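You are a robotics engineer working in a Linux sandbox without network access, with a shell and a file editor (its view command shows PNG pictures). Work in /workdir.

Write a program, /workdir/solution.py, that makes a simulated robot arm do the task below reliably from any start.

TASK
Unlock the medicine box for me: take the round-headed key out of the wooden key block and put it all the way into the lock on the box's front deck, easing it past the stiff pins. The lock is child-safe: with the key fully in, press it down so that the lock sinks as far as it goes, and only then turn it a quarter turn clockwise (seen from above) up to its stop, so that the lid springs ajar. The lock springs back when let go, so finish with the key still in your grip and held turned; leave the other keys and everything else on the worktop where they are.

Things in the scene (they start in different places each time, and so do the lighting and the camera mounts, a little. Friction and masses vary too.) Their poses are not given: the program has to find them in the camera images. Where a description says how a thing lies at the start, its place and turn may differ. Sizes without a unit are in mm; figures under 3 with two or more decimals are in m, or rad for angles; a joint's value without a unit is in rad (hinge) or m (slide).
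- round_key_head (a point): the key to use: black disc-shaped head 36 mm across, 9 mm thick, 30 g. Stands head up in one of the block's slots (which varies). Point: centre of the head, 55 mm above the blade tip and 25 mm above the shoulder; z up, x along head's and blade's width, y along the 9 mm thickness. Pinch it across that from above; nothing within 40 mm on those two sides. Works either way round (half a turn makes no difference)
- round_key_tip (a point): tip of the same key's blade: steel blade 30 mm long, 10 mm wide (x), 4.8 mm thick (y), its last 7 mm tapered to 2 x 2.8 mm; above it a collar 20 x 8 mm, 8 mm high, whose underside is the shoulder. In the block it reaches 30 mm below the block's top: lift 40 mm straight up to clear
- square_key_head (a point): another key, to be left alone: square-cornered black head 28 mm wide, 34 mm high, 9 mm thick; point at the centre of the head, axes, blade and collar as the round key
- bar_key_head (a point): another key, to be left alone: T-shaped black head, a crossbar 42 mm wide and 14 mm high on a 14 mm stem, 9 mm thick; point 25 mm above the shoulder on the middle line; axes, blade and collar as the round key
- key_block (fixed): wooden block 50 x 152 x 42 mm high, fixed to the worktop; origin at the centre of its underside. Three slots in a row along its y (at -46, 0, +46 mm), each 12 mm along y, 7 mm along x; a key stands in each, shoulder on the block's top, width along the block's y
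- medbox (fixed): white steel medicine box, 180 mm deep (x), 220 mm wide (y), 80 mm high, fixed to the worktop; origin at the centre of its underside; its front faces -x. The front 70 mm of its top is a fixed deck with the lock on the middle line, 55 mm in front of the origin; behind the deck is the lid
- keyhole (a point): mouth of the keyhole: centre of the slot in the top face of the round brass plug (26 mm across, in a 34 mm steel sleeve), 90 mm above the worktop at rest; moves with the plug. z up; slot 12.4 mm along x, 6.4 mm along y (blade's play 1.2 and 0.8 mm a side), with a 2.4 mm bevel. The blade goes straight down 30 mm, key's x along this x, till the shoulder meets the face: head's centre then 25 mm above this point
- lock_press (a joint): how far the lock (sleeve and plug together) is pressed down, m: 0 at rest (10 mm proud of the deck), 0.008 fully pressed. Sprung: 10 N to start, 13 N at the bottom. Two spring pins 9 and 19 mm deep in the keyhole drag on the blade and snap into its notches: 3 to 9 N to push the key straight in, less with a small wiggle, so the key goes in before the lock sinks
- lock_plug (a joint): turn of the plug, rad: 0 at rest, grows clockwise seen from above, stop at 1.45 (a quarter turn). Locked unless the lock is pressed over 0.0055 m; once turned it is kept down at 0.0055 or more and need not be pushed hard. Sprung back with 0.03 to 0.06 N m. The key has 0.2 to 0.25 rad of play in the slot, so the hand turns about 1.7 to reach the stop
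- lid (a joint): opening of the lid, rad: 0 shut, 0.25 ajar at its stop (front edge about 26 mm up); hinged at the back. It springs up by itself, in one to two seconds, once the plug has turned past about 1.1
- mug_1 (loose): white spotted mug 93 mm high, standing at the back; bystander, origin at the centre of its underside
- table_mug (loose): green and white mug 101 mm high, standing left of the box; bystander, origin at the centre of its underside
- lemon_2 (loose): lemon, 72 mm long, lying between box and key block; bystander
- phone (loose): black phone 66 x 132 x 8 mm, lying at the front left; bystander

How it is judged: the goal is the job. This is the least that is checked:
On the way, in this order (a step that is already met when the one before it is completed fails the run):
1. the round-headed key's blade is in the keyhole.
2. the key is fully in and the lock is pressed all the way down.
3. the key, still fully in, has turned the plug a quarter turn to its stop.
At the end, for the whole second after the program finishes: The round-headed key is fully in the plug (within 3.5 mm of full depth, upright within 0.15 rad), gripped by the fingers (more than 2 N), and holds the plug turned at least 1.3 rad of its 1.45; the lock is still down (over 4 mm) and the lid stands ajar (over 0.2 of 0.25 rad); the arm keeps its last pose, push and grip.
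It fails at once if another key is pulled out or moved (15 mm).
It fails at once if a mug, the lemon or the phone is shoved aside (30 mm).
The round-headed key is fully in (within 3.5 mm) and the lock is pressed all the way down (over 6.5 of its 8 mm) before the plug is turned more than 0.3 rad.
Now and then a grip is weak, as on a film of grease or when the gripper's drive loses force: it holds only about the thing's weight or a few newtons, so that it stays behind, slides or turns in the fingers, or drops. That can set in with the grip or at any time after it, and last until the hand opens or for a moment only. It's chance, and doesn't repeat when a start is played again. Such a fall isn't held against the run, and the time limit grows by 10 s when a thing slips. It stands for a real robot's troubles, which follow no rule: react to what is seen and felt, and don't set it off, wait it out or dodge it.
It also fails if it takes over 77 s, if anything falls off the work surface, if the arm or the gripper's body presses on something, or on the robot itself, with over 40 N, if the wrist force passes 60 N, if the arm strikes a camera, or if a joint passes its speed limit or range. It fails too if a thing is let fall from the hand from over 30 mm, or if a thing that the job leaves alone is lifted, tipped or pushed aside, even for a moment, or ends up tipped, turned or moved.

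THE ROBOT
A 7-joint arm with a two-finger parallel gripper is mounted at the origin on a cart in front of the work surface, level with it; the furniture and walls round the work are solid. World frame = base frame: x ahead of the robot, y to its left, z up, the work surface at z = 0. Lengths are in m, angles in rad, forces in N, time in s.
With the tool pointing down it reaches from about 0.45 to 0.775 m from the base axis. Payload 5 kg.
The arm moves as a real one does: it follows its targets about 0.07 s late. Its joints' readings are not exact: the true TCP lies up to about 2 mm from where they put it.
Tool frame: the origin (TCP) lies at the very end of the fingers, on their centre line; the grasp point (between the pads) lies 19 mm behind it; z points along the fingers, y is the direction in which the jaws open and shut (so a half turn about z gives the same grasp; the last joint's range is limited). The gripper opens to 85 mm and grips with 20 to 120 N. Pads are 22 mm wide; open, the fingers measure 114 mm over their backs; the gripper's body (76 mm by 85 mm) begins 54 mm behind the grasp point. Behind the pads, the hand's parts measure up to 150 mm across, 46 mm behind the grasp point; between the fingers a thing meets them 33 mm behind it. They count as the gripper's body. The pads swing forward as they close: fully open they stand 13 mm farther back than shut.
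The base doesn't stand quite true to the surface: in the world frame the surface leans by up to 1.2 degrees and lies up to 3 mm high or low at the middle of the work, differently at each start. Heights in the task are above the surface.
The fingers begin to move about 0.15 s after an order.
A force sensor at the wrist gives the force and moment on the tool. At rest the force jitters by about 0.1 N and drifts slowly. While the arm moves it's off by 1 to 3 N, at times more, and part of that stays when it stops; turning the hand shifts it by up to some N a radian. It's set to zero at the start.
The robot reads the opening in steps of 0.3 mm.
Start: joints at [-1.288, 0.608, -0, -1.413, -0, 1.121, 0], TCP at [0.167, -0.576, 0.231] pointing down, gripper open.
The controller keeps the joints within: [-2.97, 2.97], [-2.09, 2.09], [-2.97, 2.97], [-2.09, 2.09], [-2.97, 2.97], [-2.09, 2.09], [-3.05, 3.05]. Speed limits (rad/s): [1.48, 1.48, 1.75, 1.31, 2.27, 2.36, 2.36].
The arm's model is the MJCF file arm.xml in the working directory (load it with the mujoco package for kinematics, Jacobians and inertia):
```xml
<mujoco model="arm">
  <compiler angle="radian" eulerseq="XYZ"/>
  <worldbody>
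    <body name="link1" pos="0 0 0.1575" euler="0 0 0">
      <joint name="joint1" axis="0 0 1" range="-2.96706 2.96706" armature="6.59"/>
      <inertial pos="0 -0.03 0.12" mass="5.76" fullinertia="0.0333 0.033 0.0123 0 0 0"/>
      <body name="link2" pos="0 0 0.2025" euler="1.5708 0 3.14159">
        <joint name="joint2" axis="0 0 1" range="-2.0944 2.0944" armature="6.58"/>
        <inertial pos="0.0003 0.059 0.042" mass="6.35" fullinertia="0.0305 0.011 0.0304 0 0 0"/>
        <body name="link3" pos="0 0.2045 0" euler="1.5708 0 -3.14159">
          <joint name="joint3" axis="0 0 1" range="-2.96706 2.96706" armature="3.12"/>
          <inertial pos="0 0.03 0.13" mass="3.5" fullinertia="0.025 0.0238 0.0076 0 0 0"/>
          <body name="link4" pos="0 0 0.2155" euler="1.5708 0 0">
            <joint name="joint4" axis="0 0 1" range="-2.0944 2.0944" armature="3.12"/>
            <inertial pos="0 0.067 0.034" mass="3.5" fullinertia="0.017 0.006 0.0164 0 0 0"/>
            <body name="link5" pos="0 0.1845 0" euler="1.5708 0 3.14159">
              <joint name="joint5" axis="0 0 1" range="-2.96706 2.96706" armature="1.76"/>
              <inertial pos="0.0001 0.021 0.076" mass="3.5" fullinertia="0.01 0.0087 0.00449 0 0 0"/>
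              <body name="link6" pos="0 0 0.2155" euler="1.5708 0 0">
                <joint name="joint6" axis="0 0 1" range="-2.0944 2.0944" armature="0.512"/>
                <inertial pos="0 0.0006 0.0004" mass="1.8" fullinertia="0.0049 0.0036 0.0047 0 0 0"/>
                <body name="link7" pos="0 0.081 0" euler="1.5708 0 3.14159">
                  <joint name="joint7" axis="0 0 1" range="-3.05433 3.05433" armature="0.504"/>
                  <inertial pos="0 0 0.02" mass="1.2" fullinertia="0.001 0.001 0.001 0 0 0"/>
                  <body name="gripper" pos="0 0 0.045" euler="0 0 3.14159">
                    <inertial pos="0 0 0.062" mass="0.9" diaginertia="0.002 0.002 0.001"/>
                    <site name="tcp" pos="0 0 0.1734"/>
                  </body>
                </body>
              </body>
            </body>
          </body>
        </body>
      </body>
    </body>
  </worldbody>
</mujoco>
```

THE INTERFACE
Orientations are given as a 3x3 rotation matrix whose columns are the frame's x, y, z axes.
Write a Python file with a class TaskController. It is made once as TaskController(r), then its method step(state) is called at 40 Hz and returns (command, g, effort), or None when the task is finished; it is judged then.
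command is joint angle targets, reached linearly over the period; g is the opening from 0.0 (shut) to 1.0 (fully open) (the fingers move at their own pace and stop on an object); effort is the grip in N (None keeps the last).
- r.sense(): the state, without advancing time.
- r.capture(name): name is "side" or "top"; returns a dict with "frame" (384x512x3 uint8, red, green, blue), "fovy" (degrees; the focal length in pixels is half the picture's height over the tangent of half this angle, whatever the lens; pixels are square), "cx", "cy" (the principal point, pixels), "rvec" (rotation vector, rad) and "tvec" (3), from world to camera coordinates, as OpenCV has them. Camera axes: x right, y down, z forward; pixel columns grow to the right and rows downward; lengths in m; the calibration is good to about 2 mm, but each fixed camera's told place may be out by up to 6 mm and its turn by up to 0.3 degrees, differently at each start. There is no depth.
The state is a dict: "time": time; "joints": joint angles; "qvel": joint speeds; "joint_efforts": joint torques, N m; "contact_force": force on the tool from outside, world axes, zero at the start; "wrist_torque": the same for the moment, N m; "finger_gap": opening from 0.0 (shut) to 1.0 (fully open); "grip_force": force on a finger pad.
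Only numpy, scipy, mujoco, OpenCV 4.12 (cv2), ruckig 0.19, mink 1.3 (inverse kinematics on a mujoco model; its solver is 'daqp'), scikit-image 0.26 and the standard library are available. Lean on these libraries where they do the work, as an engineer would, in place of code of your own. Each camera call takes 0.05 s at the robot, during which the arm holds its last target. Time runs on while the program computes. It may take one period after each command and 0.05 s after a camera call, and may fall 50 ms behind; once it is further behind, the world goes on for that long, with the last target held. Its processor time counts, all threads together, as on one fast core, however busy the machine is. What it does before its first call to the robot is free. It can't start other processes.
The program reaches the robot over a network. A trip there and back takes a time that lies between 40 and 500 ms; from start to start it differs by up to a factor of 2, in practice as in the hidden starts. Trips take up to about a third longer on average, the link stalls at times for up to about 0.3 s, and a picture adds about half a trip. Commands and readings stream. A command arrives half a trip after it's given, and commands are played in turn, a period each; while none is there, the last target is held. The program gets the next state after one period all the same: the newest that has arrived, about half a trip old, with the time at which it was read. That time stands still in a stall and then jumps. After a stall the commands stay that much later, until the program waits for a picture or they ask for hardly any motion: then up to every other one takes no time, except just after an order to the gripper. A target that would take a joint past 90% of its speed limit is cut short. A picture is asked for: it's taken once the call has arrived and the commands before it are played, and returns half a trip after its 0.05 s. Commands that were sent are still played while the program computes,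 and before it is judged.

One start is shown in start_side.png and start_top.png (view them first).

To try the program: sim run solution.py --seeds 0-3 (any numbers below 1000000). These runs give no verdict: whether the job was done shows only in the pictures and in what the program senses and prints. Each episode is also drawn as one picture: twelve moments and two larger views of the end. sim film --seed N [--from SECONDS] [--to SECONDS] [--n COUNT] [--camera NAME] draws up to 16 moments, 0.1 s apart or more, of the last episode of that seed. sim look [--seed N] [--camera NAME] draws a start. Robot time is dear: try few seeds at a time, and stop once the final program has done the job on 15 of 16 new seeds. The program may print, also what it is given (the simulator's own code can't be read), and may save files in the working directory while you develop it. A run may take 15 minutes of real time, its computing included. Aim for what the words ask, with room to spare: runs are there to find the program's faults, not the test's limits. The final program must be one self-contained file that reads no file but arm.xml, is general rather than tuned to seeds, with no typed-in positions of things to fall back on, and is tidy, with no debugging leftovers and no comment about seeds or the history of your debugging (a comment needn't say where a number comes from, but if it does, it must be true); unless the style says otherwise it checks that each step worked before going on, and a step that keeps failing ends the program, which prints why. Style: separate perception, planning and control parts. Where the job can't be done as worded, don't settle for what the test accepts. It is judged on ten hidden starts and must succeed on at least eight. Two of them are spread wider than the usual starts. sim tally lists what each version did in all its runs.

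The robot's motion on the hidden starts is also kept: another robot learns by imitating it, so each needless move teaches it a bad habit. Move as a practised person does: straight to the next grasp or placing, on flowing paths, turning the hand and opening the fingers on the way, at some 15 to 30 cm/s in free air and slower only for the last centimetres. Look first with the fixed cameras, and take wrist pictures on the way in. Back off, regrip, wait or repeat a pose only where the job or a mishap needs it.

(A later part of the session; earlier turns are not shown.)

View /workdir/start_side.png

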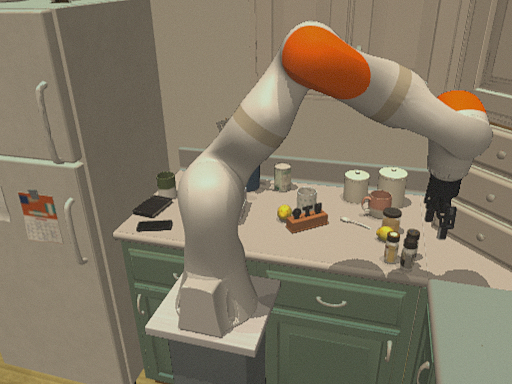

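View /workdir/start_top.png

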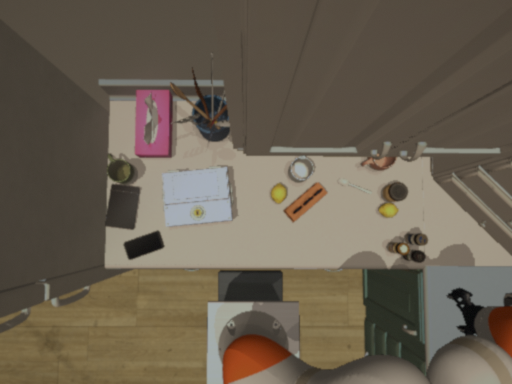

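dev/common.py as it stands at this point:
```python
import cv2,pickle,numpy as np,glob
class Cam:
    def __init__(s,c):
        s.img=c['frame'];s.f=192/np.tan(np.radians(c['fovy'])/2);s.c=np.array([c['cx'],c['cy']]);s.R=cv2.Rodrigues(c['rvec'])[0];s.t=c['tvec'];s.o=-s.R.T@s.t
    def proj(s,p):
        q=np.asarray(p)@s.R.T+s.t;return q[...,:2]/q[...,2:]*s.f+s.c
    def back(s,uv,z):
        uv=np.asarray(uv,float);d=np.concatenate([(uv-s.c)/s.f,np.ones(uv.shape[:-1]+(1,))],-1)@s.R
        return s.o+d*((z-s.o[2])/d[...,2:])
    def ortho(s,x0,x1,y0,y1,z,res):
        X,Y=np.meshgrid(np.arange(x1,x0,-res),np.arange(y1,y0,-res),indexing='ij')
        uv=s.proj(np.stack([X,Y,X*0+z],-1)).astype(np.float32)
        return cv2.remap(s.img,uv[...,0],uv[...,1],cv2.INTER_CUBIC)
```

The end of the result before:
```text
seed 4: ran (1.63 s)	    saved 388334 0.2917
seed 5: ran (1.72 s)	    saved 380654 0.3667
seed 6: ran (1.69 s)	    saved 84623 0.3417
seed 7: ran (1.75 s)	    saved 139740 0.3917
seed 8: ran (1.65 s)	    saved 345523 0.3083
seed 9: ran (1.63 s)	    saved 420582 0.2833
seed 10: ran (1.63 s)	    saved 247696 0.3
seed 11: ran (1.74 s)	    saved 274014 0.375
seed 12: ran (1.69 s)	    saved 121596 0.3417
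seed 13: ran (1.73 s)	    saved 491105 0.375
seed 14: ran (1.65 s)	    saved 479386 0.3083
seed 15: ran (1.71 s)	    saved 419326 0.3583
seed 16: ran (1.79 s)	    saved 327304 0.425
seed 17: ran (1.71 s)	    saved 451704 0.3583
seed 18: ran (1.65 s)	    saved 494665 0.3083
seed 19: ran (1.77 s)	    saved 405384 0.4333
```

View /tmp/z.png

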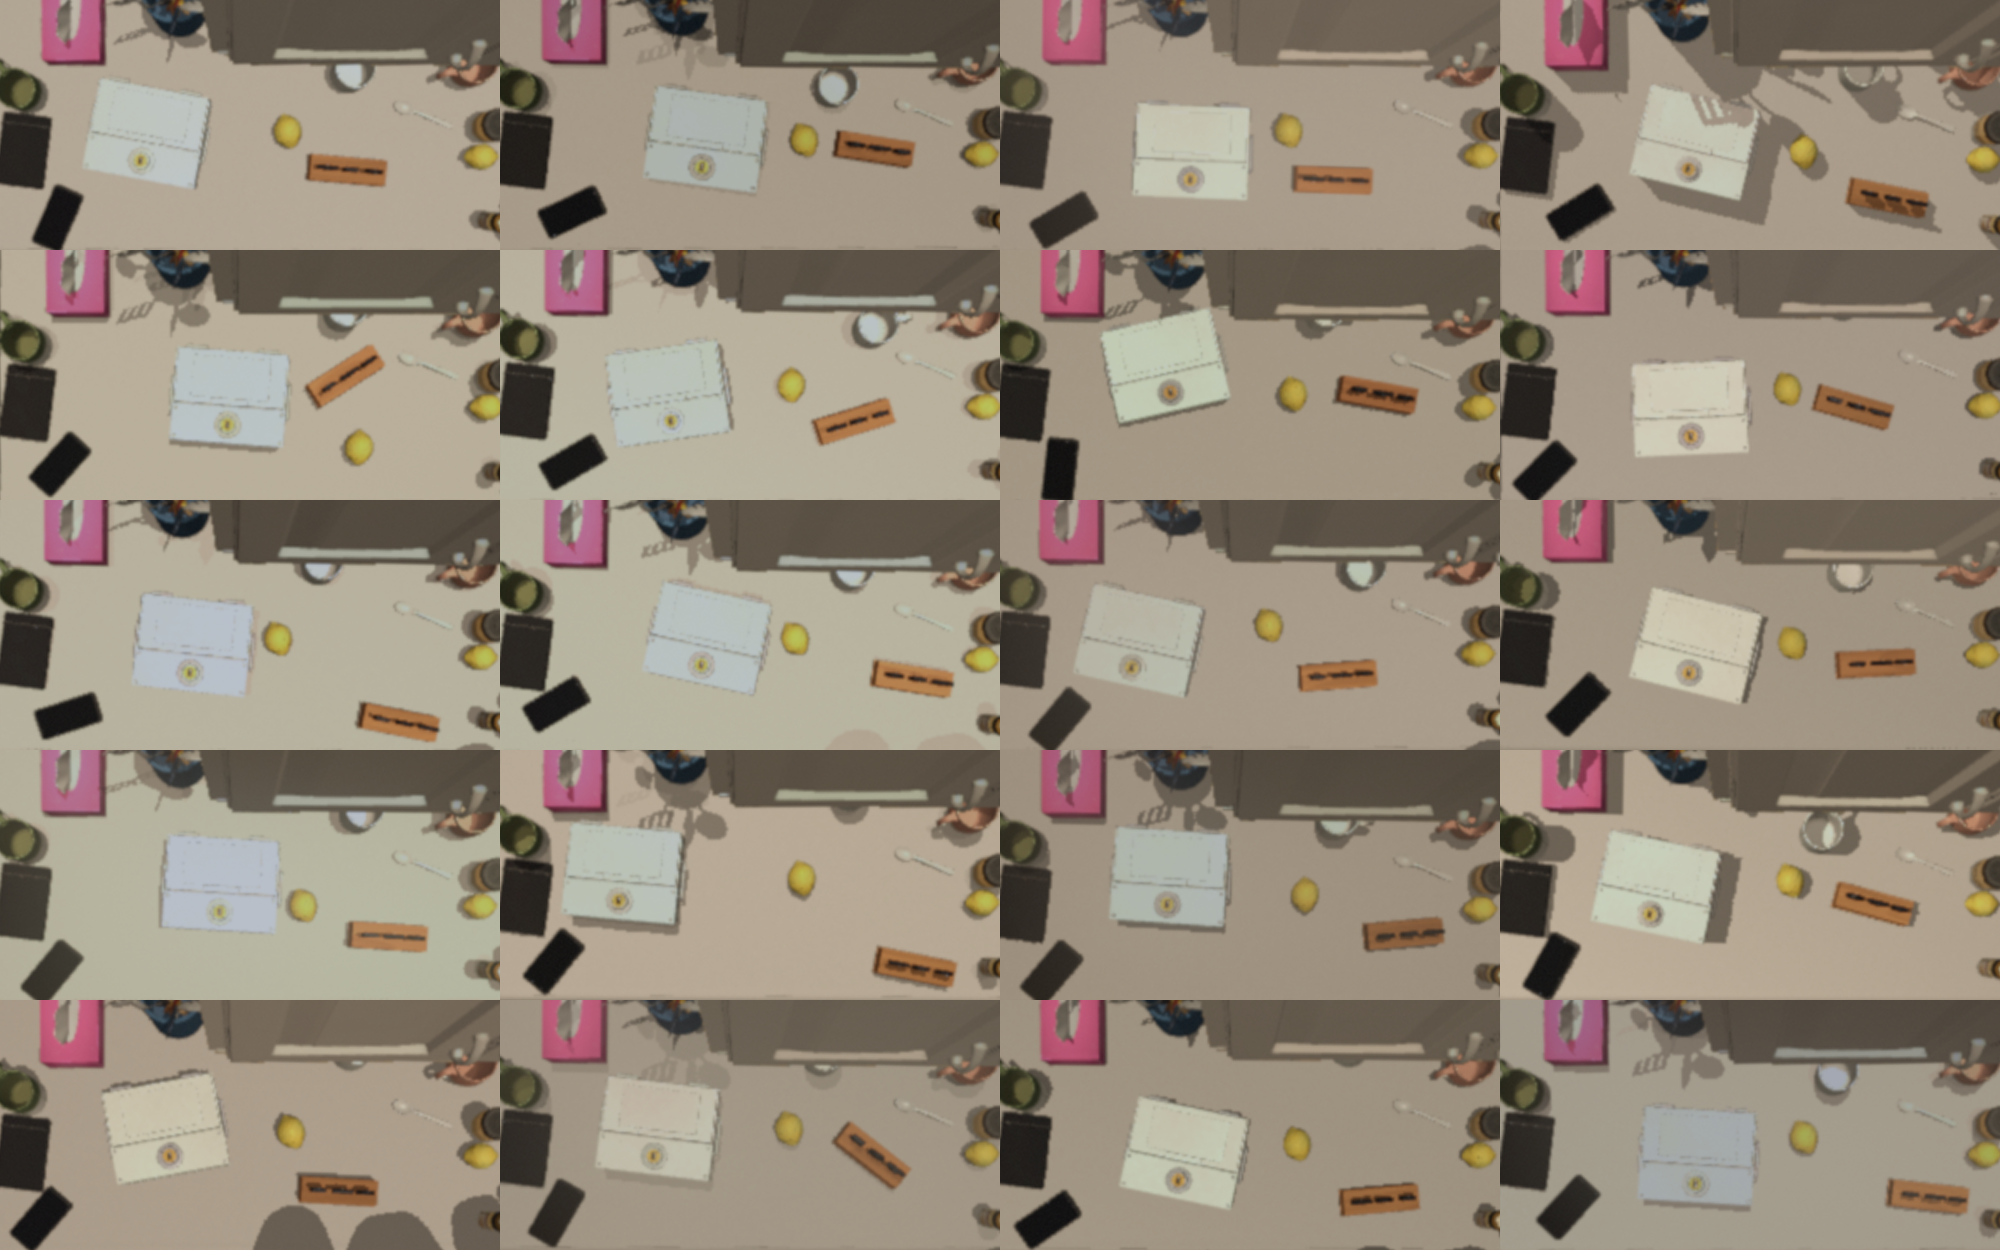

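```bash
cd /workdir; python -c "
import sys;sys.path.insert(0,'dev')
from common import *
from scipy import ndimage as ni
L=[];B=[];S=[]
for f in sorted(glob.glob('data/g_*.pkl')):
    d=pickle.load(open(f,'rb'))
    c=Cam(d['top'][0]);s=Cam(d['side'][0]);im=c.img.astype(float)
    y=((im[...,0]+im[...,1])/2-im[...,2])/im.sum(2)
    r=cv2.GaussianBlur(y,(0,0),2)-cv2.GaussianBlur(y,(0,0),5)
    m=np.zeros_like(r);m[185:245,150:255]=1
    v,u=np.unravel_index(np.argmax(r*m),r.shape)
    L.append(cv2.resize(c.img[v-14:v+14,u-14:u+14],None,fx=14,fy=14,interpolation=cv2.INTER_NEAREST))
    o=(im[...,0]-im[...,1])/im.sum(2);m=np.zeros_like(r);m[175:265,275:385]=1
    vv,uu=np.nonzero(o*m>.13);p=c.back([np.median(uu),np.median(vv)],.042)
    u,v=s.proj(p).astype(int)
    S.append(cv2.resize(s.img[v-22:v+20,u-32:u+34],None,fx=6,fy=6,interpolation=cv2.INTER_NEAREST))
    u,v=c.proj(p).astype(int)
    B.append(cv2.resize(c.img[v-21:v+21,u-32:u+34],None,fx=6,fy=6,interpolation=cv2.INTER_NEAREST))
g=lambda T:np.vstack([np.hstack(T[i:i+5]) for i in range(0,20,5)])[:,:,::-1]
cv2.imwrite('/tmp/z.png',g(L));cv2.imwrite('/tmp/z2.png',np.vstack([g(S),g(B)]))"
```

View /tmp/z.png

View /tmp/z2.png

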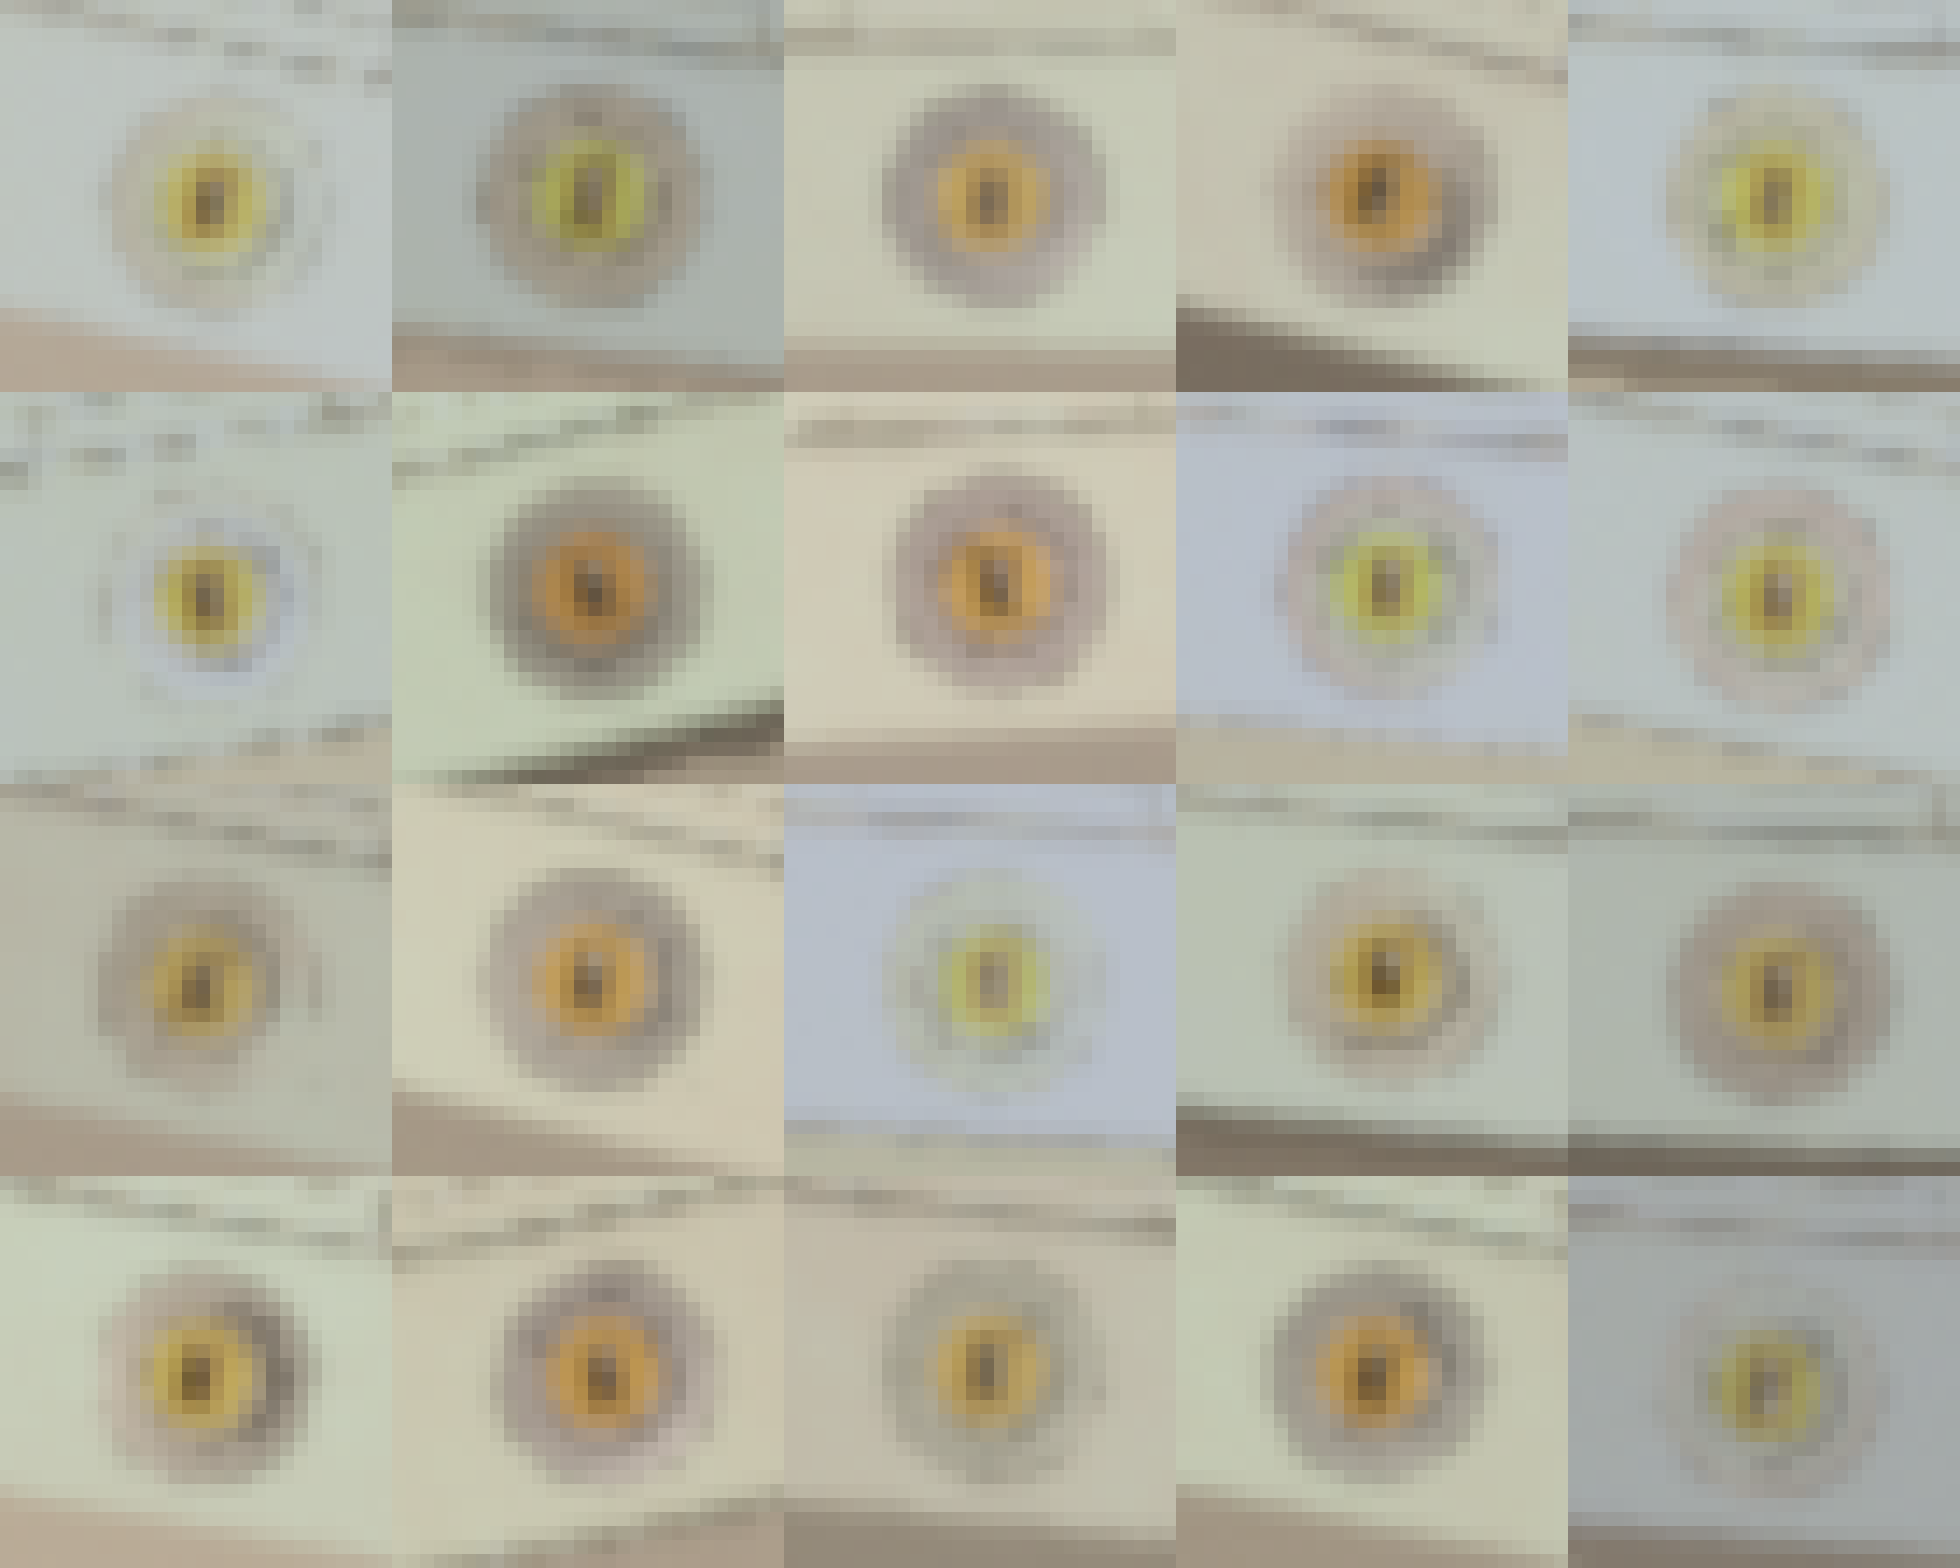

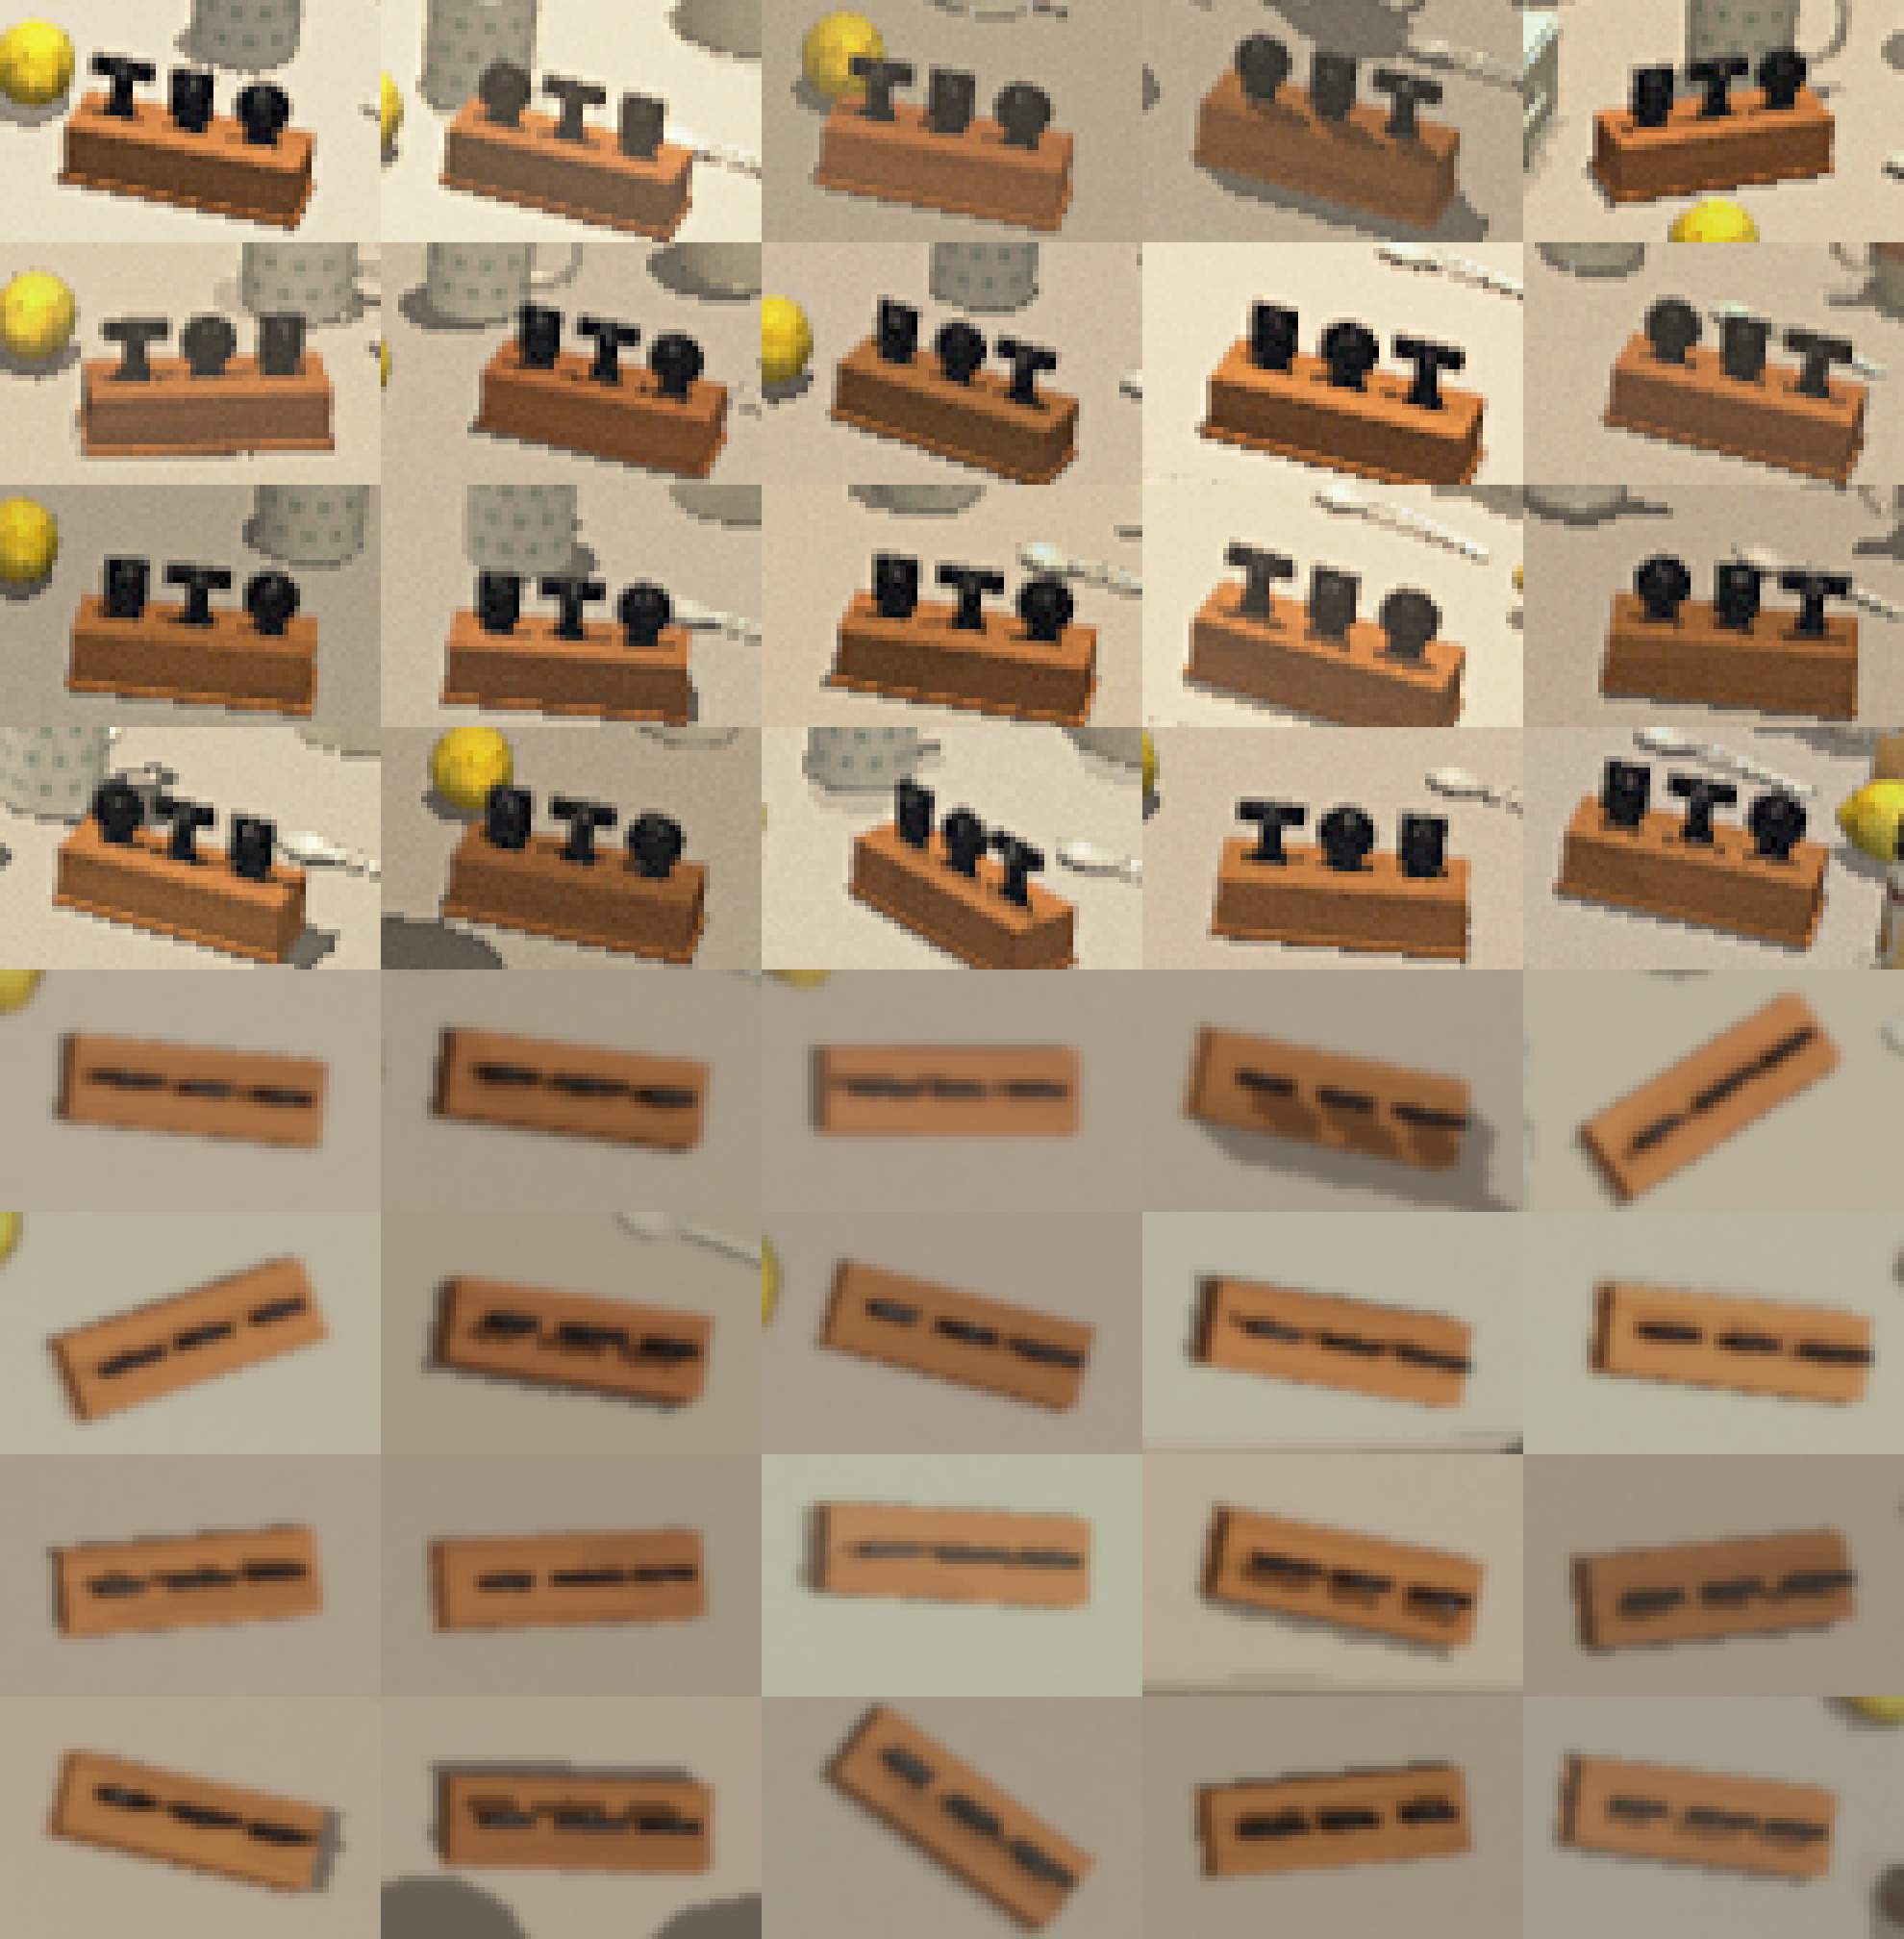

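```bash
cd /workdir; cat > dev/prof.py <<'E'
import sys;sys.path.insert(0,'dev')
from common import *
np.set_printoptions(linewidth=220,precision=1,suppress=True)
fs=sorted(glob.glob('data/g_*.pkl'))
T=[];S=[]
for f in fs[:10]:
    d=pickle.load(open(f,'rb'));c=Cam(d['top'][0]);s=Cam(d['side'][0])
    r=[]
    for p in ([.15,.16,0],[.15,-.16,0]):
        u,v=c.proj(p).astype(int); r.append(cv2.resize(c.img[v-10:v+38,u-12:u+12],None,fx=8,fy=8,interpolation=0))
    for p in ([.15,-.16,0],[-.15,-.16,0],[-.15,.16,0],[.27,.4,0],[.27,-.4,0]):
        u,v=s.proj(p).astype(int); r.append(cv2.resize(s.img[v-12:v+12,u-12:u+12],None,fx=8,fy=8,interpolation=0))
    T.append(np.vstack(r))
cv2.imwrite('/tmp/z.png',np.hstack(T)[:,:,::-1])
d=pickle.load(open(fs[6],'rb'))
cv2.imwrite('/tmp/z2.png',cv2.resize(np.vstack([d['top'][0]['frame'],d['side'][0]['frame']]),None,fx=2.5,fy=2.5,interpolation=2)[:,:,::-1]);print(fs[6])
E
python dev/prof.py
```

View /tmp/z.png

View /tmp/z2.png

```text
data/g_353231.pkl
```

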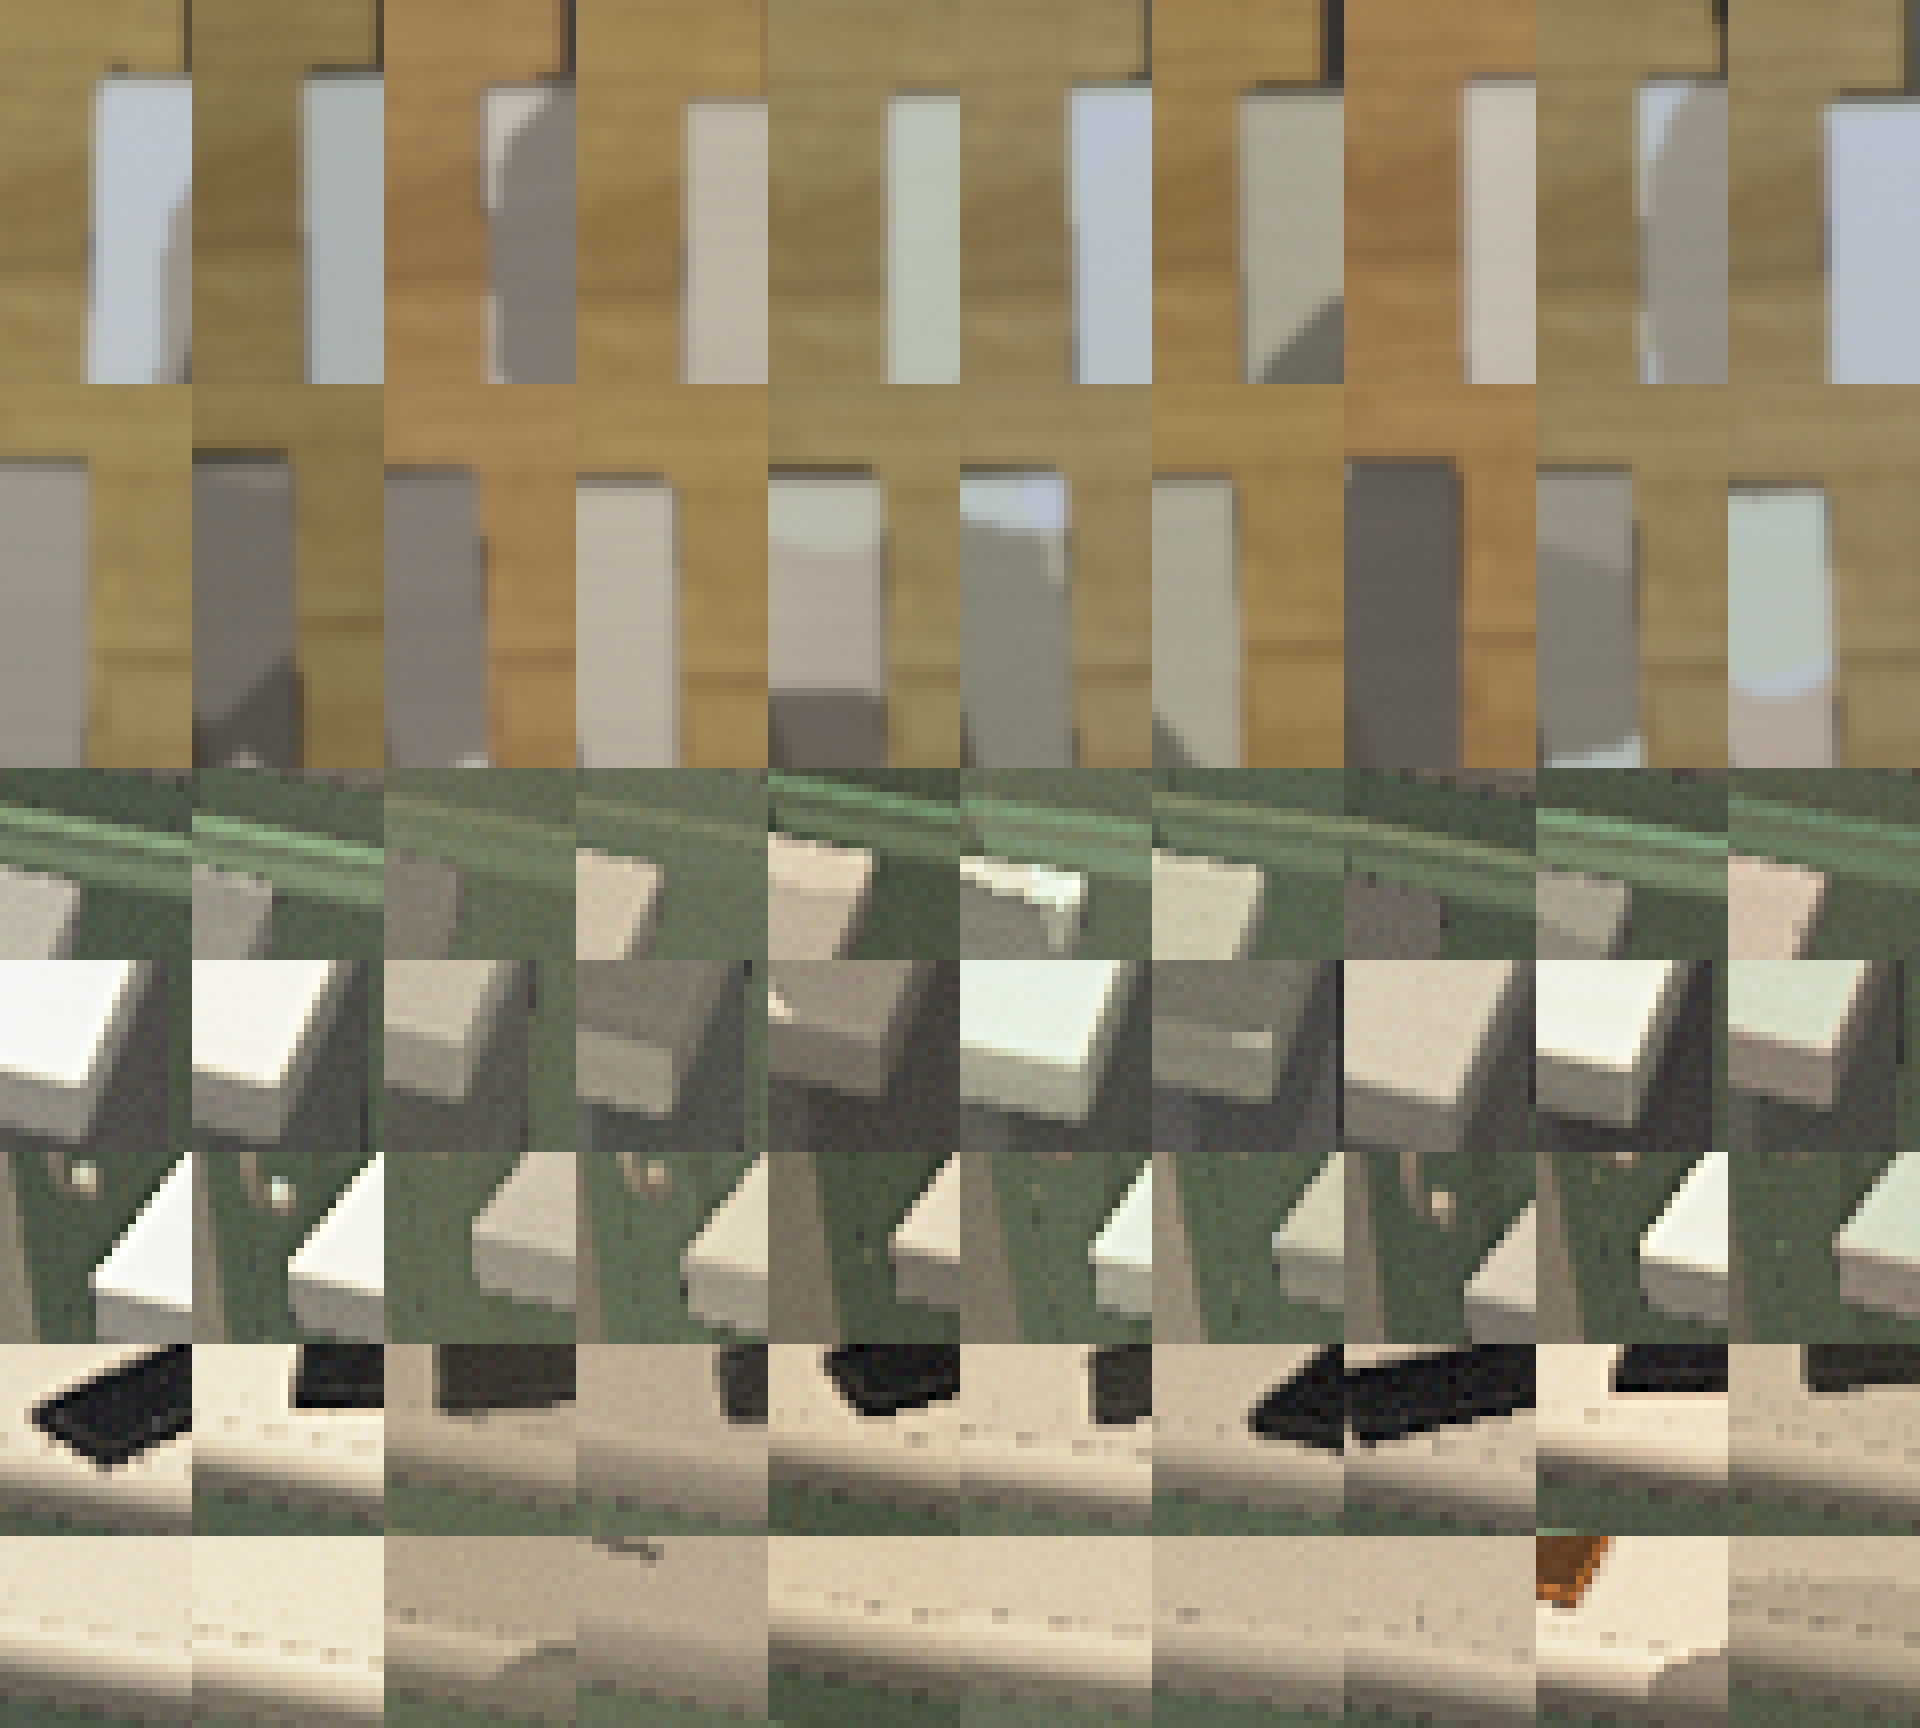

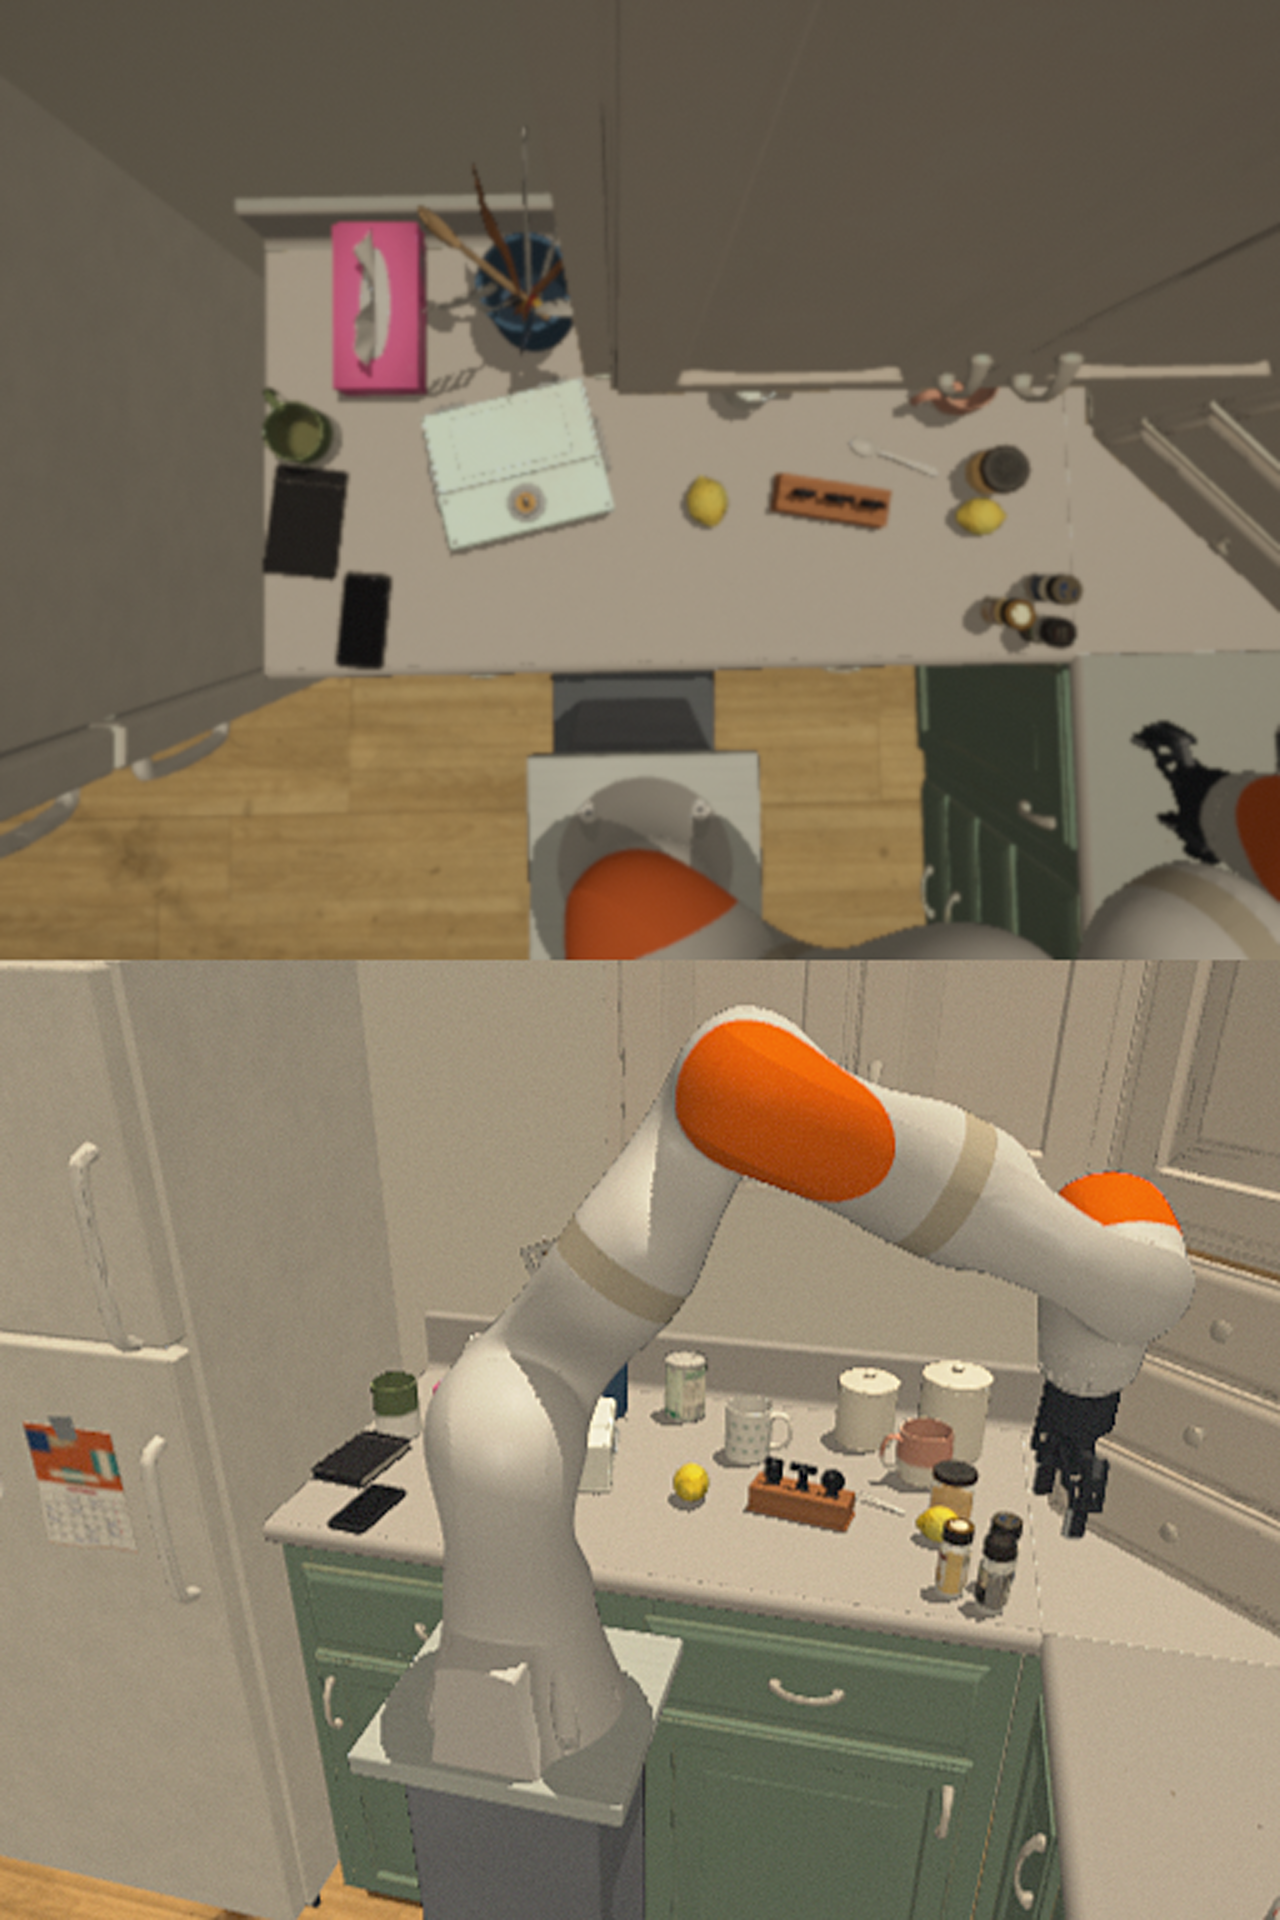

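```bash
cd /workdir; cat > dev/edges.py <<'E'
import sys;sys.path.insert(0,'dev')
from common import *
from scipy import ndimage as ni
np.set_printoptions(linewidth=220,precision=1,suppress=True)
def edge(c,ch,pts,n,reach=.02):
    s=np.arange(-reach,reach+1e-9,.0005)
    P=pts[:,None]+s[None,:,None]*n
    uv=c.proj(P); pr=ni.map_coordinates(ch,[uv[...,1],uv[...,0]],order=1,mode='nearest')
    g=ni.gaussian_filter1d(pr,4,axis=1,order=1,mode='nearest')
    k=np.argmax(g.mean(0)); w=np.clip(g-0.3*g[:,max(k-8,0):k+9].max(1,keepdims=True),0,None)*(abs(s-s[k])<.008)
    return (w*s).sum(1)/(w.sum(1)+1e-9)
def line(a,b,n): return np.linspace(a,b,n)
A=[]
for f in sorted(glob.glob('data/g_*.pkl')):
    d=pickle.load(open(f,'rb'));c=Cam(d['top'][0]);s=Cam(d['side'][0])
    im=c.img.astype(float);y=im[...,0]*.5+im[...,1]*.5-im[...,2];L=im.mean(2)
    X,Y,Z=np.eye(3)
    l=edge(c,y,line([-.05,.16,0],[.14,.16,0],50),Y);r=edge(c,y,line([0,-.16,0],[.14,-.16,0],50),-Y)
    fr=edge(c,-L,line([.155,-.1,0],[.155,.1,0],50),X)
    f2=edge(c,y,np.r_[line([.155,-.15,0],[.155,-.135,0],5),line([.155,.14,0],[.155,.15,0],5)],X)
    ys=np.linspace(-.3,.4,140);w=edge(c,-L,np.c_[ys*0+.268,ys,ys*0],-X)
    pw=np.polyfit(ys,w,2)
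    si=s.img.astype(float);gr=si[...,1]-si[...,0]
    ys=np.r_[np.linspace(-.55,-.1,90),np.linspace(.35,.48,26)];w=edge(s,gr,np.c_[ys*0+.268,ys,ys*0-.03],-Z,.03)
    ps=np.polyfit(ys,w,1)
    a=np.array([l.mean()-r.mean(),l.mean()+r.mean(),fr.mean(),f2.mean(),pw[0],pw[1],pw[2],ps[0],ps[1],np.std(w-np.polyval(ps,ys))])*1e3;a[0]/=2
    A.append(a);print(f[7:-4].ljust(7),a)
A=np.array(A);print('cy,width,front,front2,curv,slope,edge | side slope,off,res');print(A.mean(0));print(A.std(0))
E
python dev/edges.py
```

```text
121596  [  6.4  -1.6  -2.4  -0.8 -31.5  -0.2   0.7   3.2   5.2   1.8]
139740  [ -0.1  -2.1  -0.8   2.9 -20.3   4.5  -1.4  -7.9   8.2   1.2]
247696  [  4.2   1.2  -4.2  -2.  -32.2   1.    2.1  -7.3   1.5   0.8]
274014  [ -1.1  -0.3  -9.   -7.3 -24.2   0.5   5.3   7.3  -0.1   0.7]
327304  [ -5.2   1.3  -8.   -5.  -18.7  -1.3   4.4   6.1  21.5   1.7]
345523  [ -1.    1.3  -5.2  -4.8 -25.8  -0.3   3.5   3.2   2.6   0.8]
353231  [  7.5   1.8  -8.8  -5.  -29.2   2.6   4.8   0.8   1.8   0.8]
367716  [ -4.6  -2.1  -2.   -0.6 -32.7   2.5   1.1  -1.8   9.9   0.8]
380654  [  2.6  -1.   -4.3  -2.2 -24.3   0.    2.3  -3.3   7.4   2.4]
388334  [  4.    1.2 -10.1  -8.  -20.8  -1.8   6.7   2.6   3.5   0.9]
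405384  [  6.8  -2.4   1.    3.7 -29.5   4.7  -2.5  -7.    3.6   0.7]
419047  [  3.    1.3  -1.8   2.7 -25.1  -1.2  -2.2  -8.5  13.1   1.1]
419326  [  3.8  -0.2  -4.6  -4.1 -35.    6.1   3.1  -6.4  17.1   1.8]
420582  [ 3.2  2.3  2.5  4.3 -8.6 -2.8 -7.7  5.3  9.4  0.8]
451704  [  4.2   0.4  -9.4  -4.9 -31.1   1.7   5.8  -8.3   7.7   0.8]
466762  [  3.2   0.    0.5   3.8 -36.7   1.6  -3.7  -4.4   2.2   2.1]
479386  [ 4.5  0.2 -5.8 -2.7 -1.9 -7.6  7.8  4.6  5.4  1.1]
491105  [  3.3   1.5  -0.2   3.4 -28.8   1.9  -2.2  -6.1   5.7   0.6]
494665  [  7.   -1.7   0.1   2.4 -36.9   7.3  -1.8  -5.4   5.    0.8]
84623   [ -3.7   2.1  -5.3  -4.4 -27.6   3.9   1.6  -5.4 -10.6   0.8]
cy,width,front,front2,curv,slope,edge | side slope,off,res
[  2.4   0.2  -3.9  -1.4 -26.    1.2   1.4  -1.9   6.    1.1]
[3.7 1.5 3.7 3.9 8.6 3.3 3.9 5.3 6.5 0.5]
```

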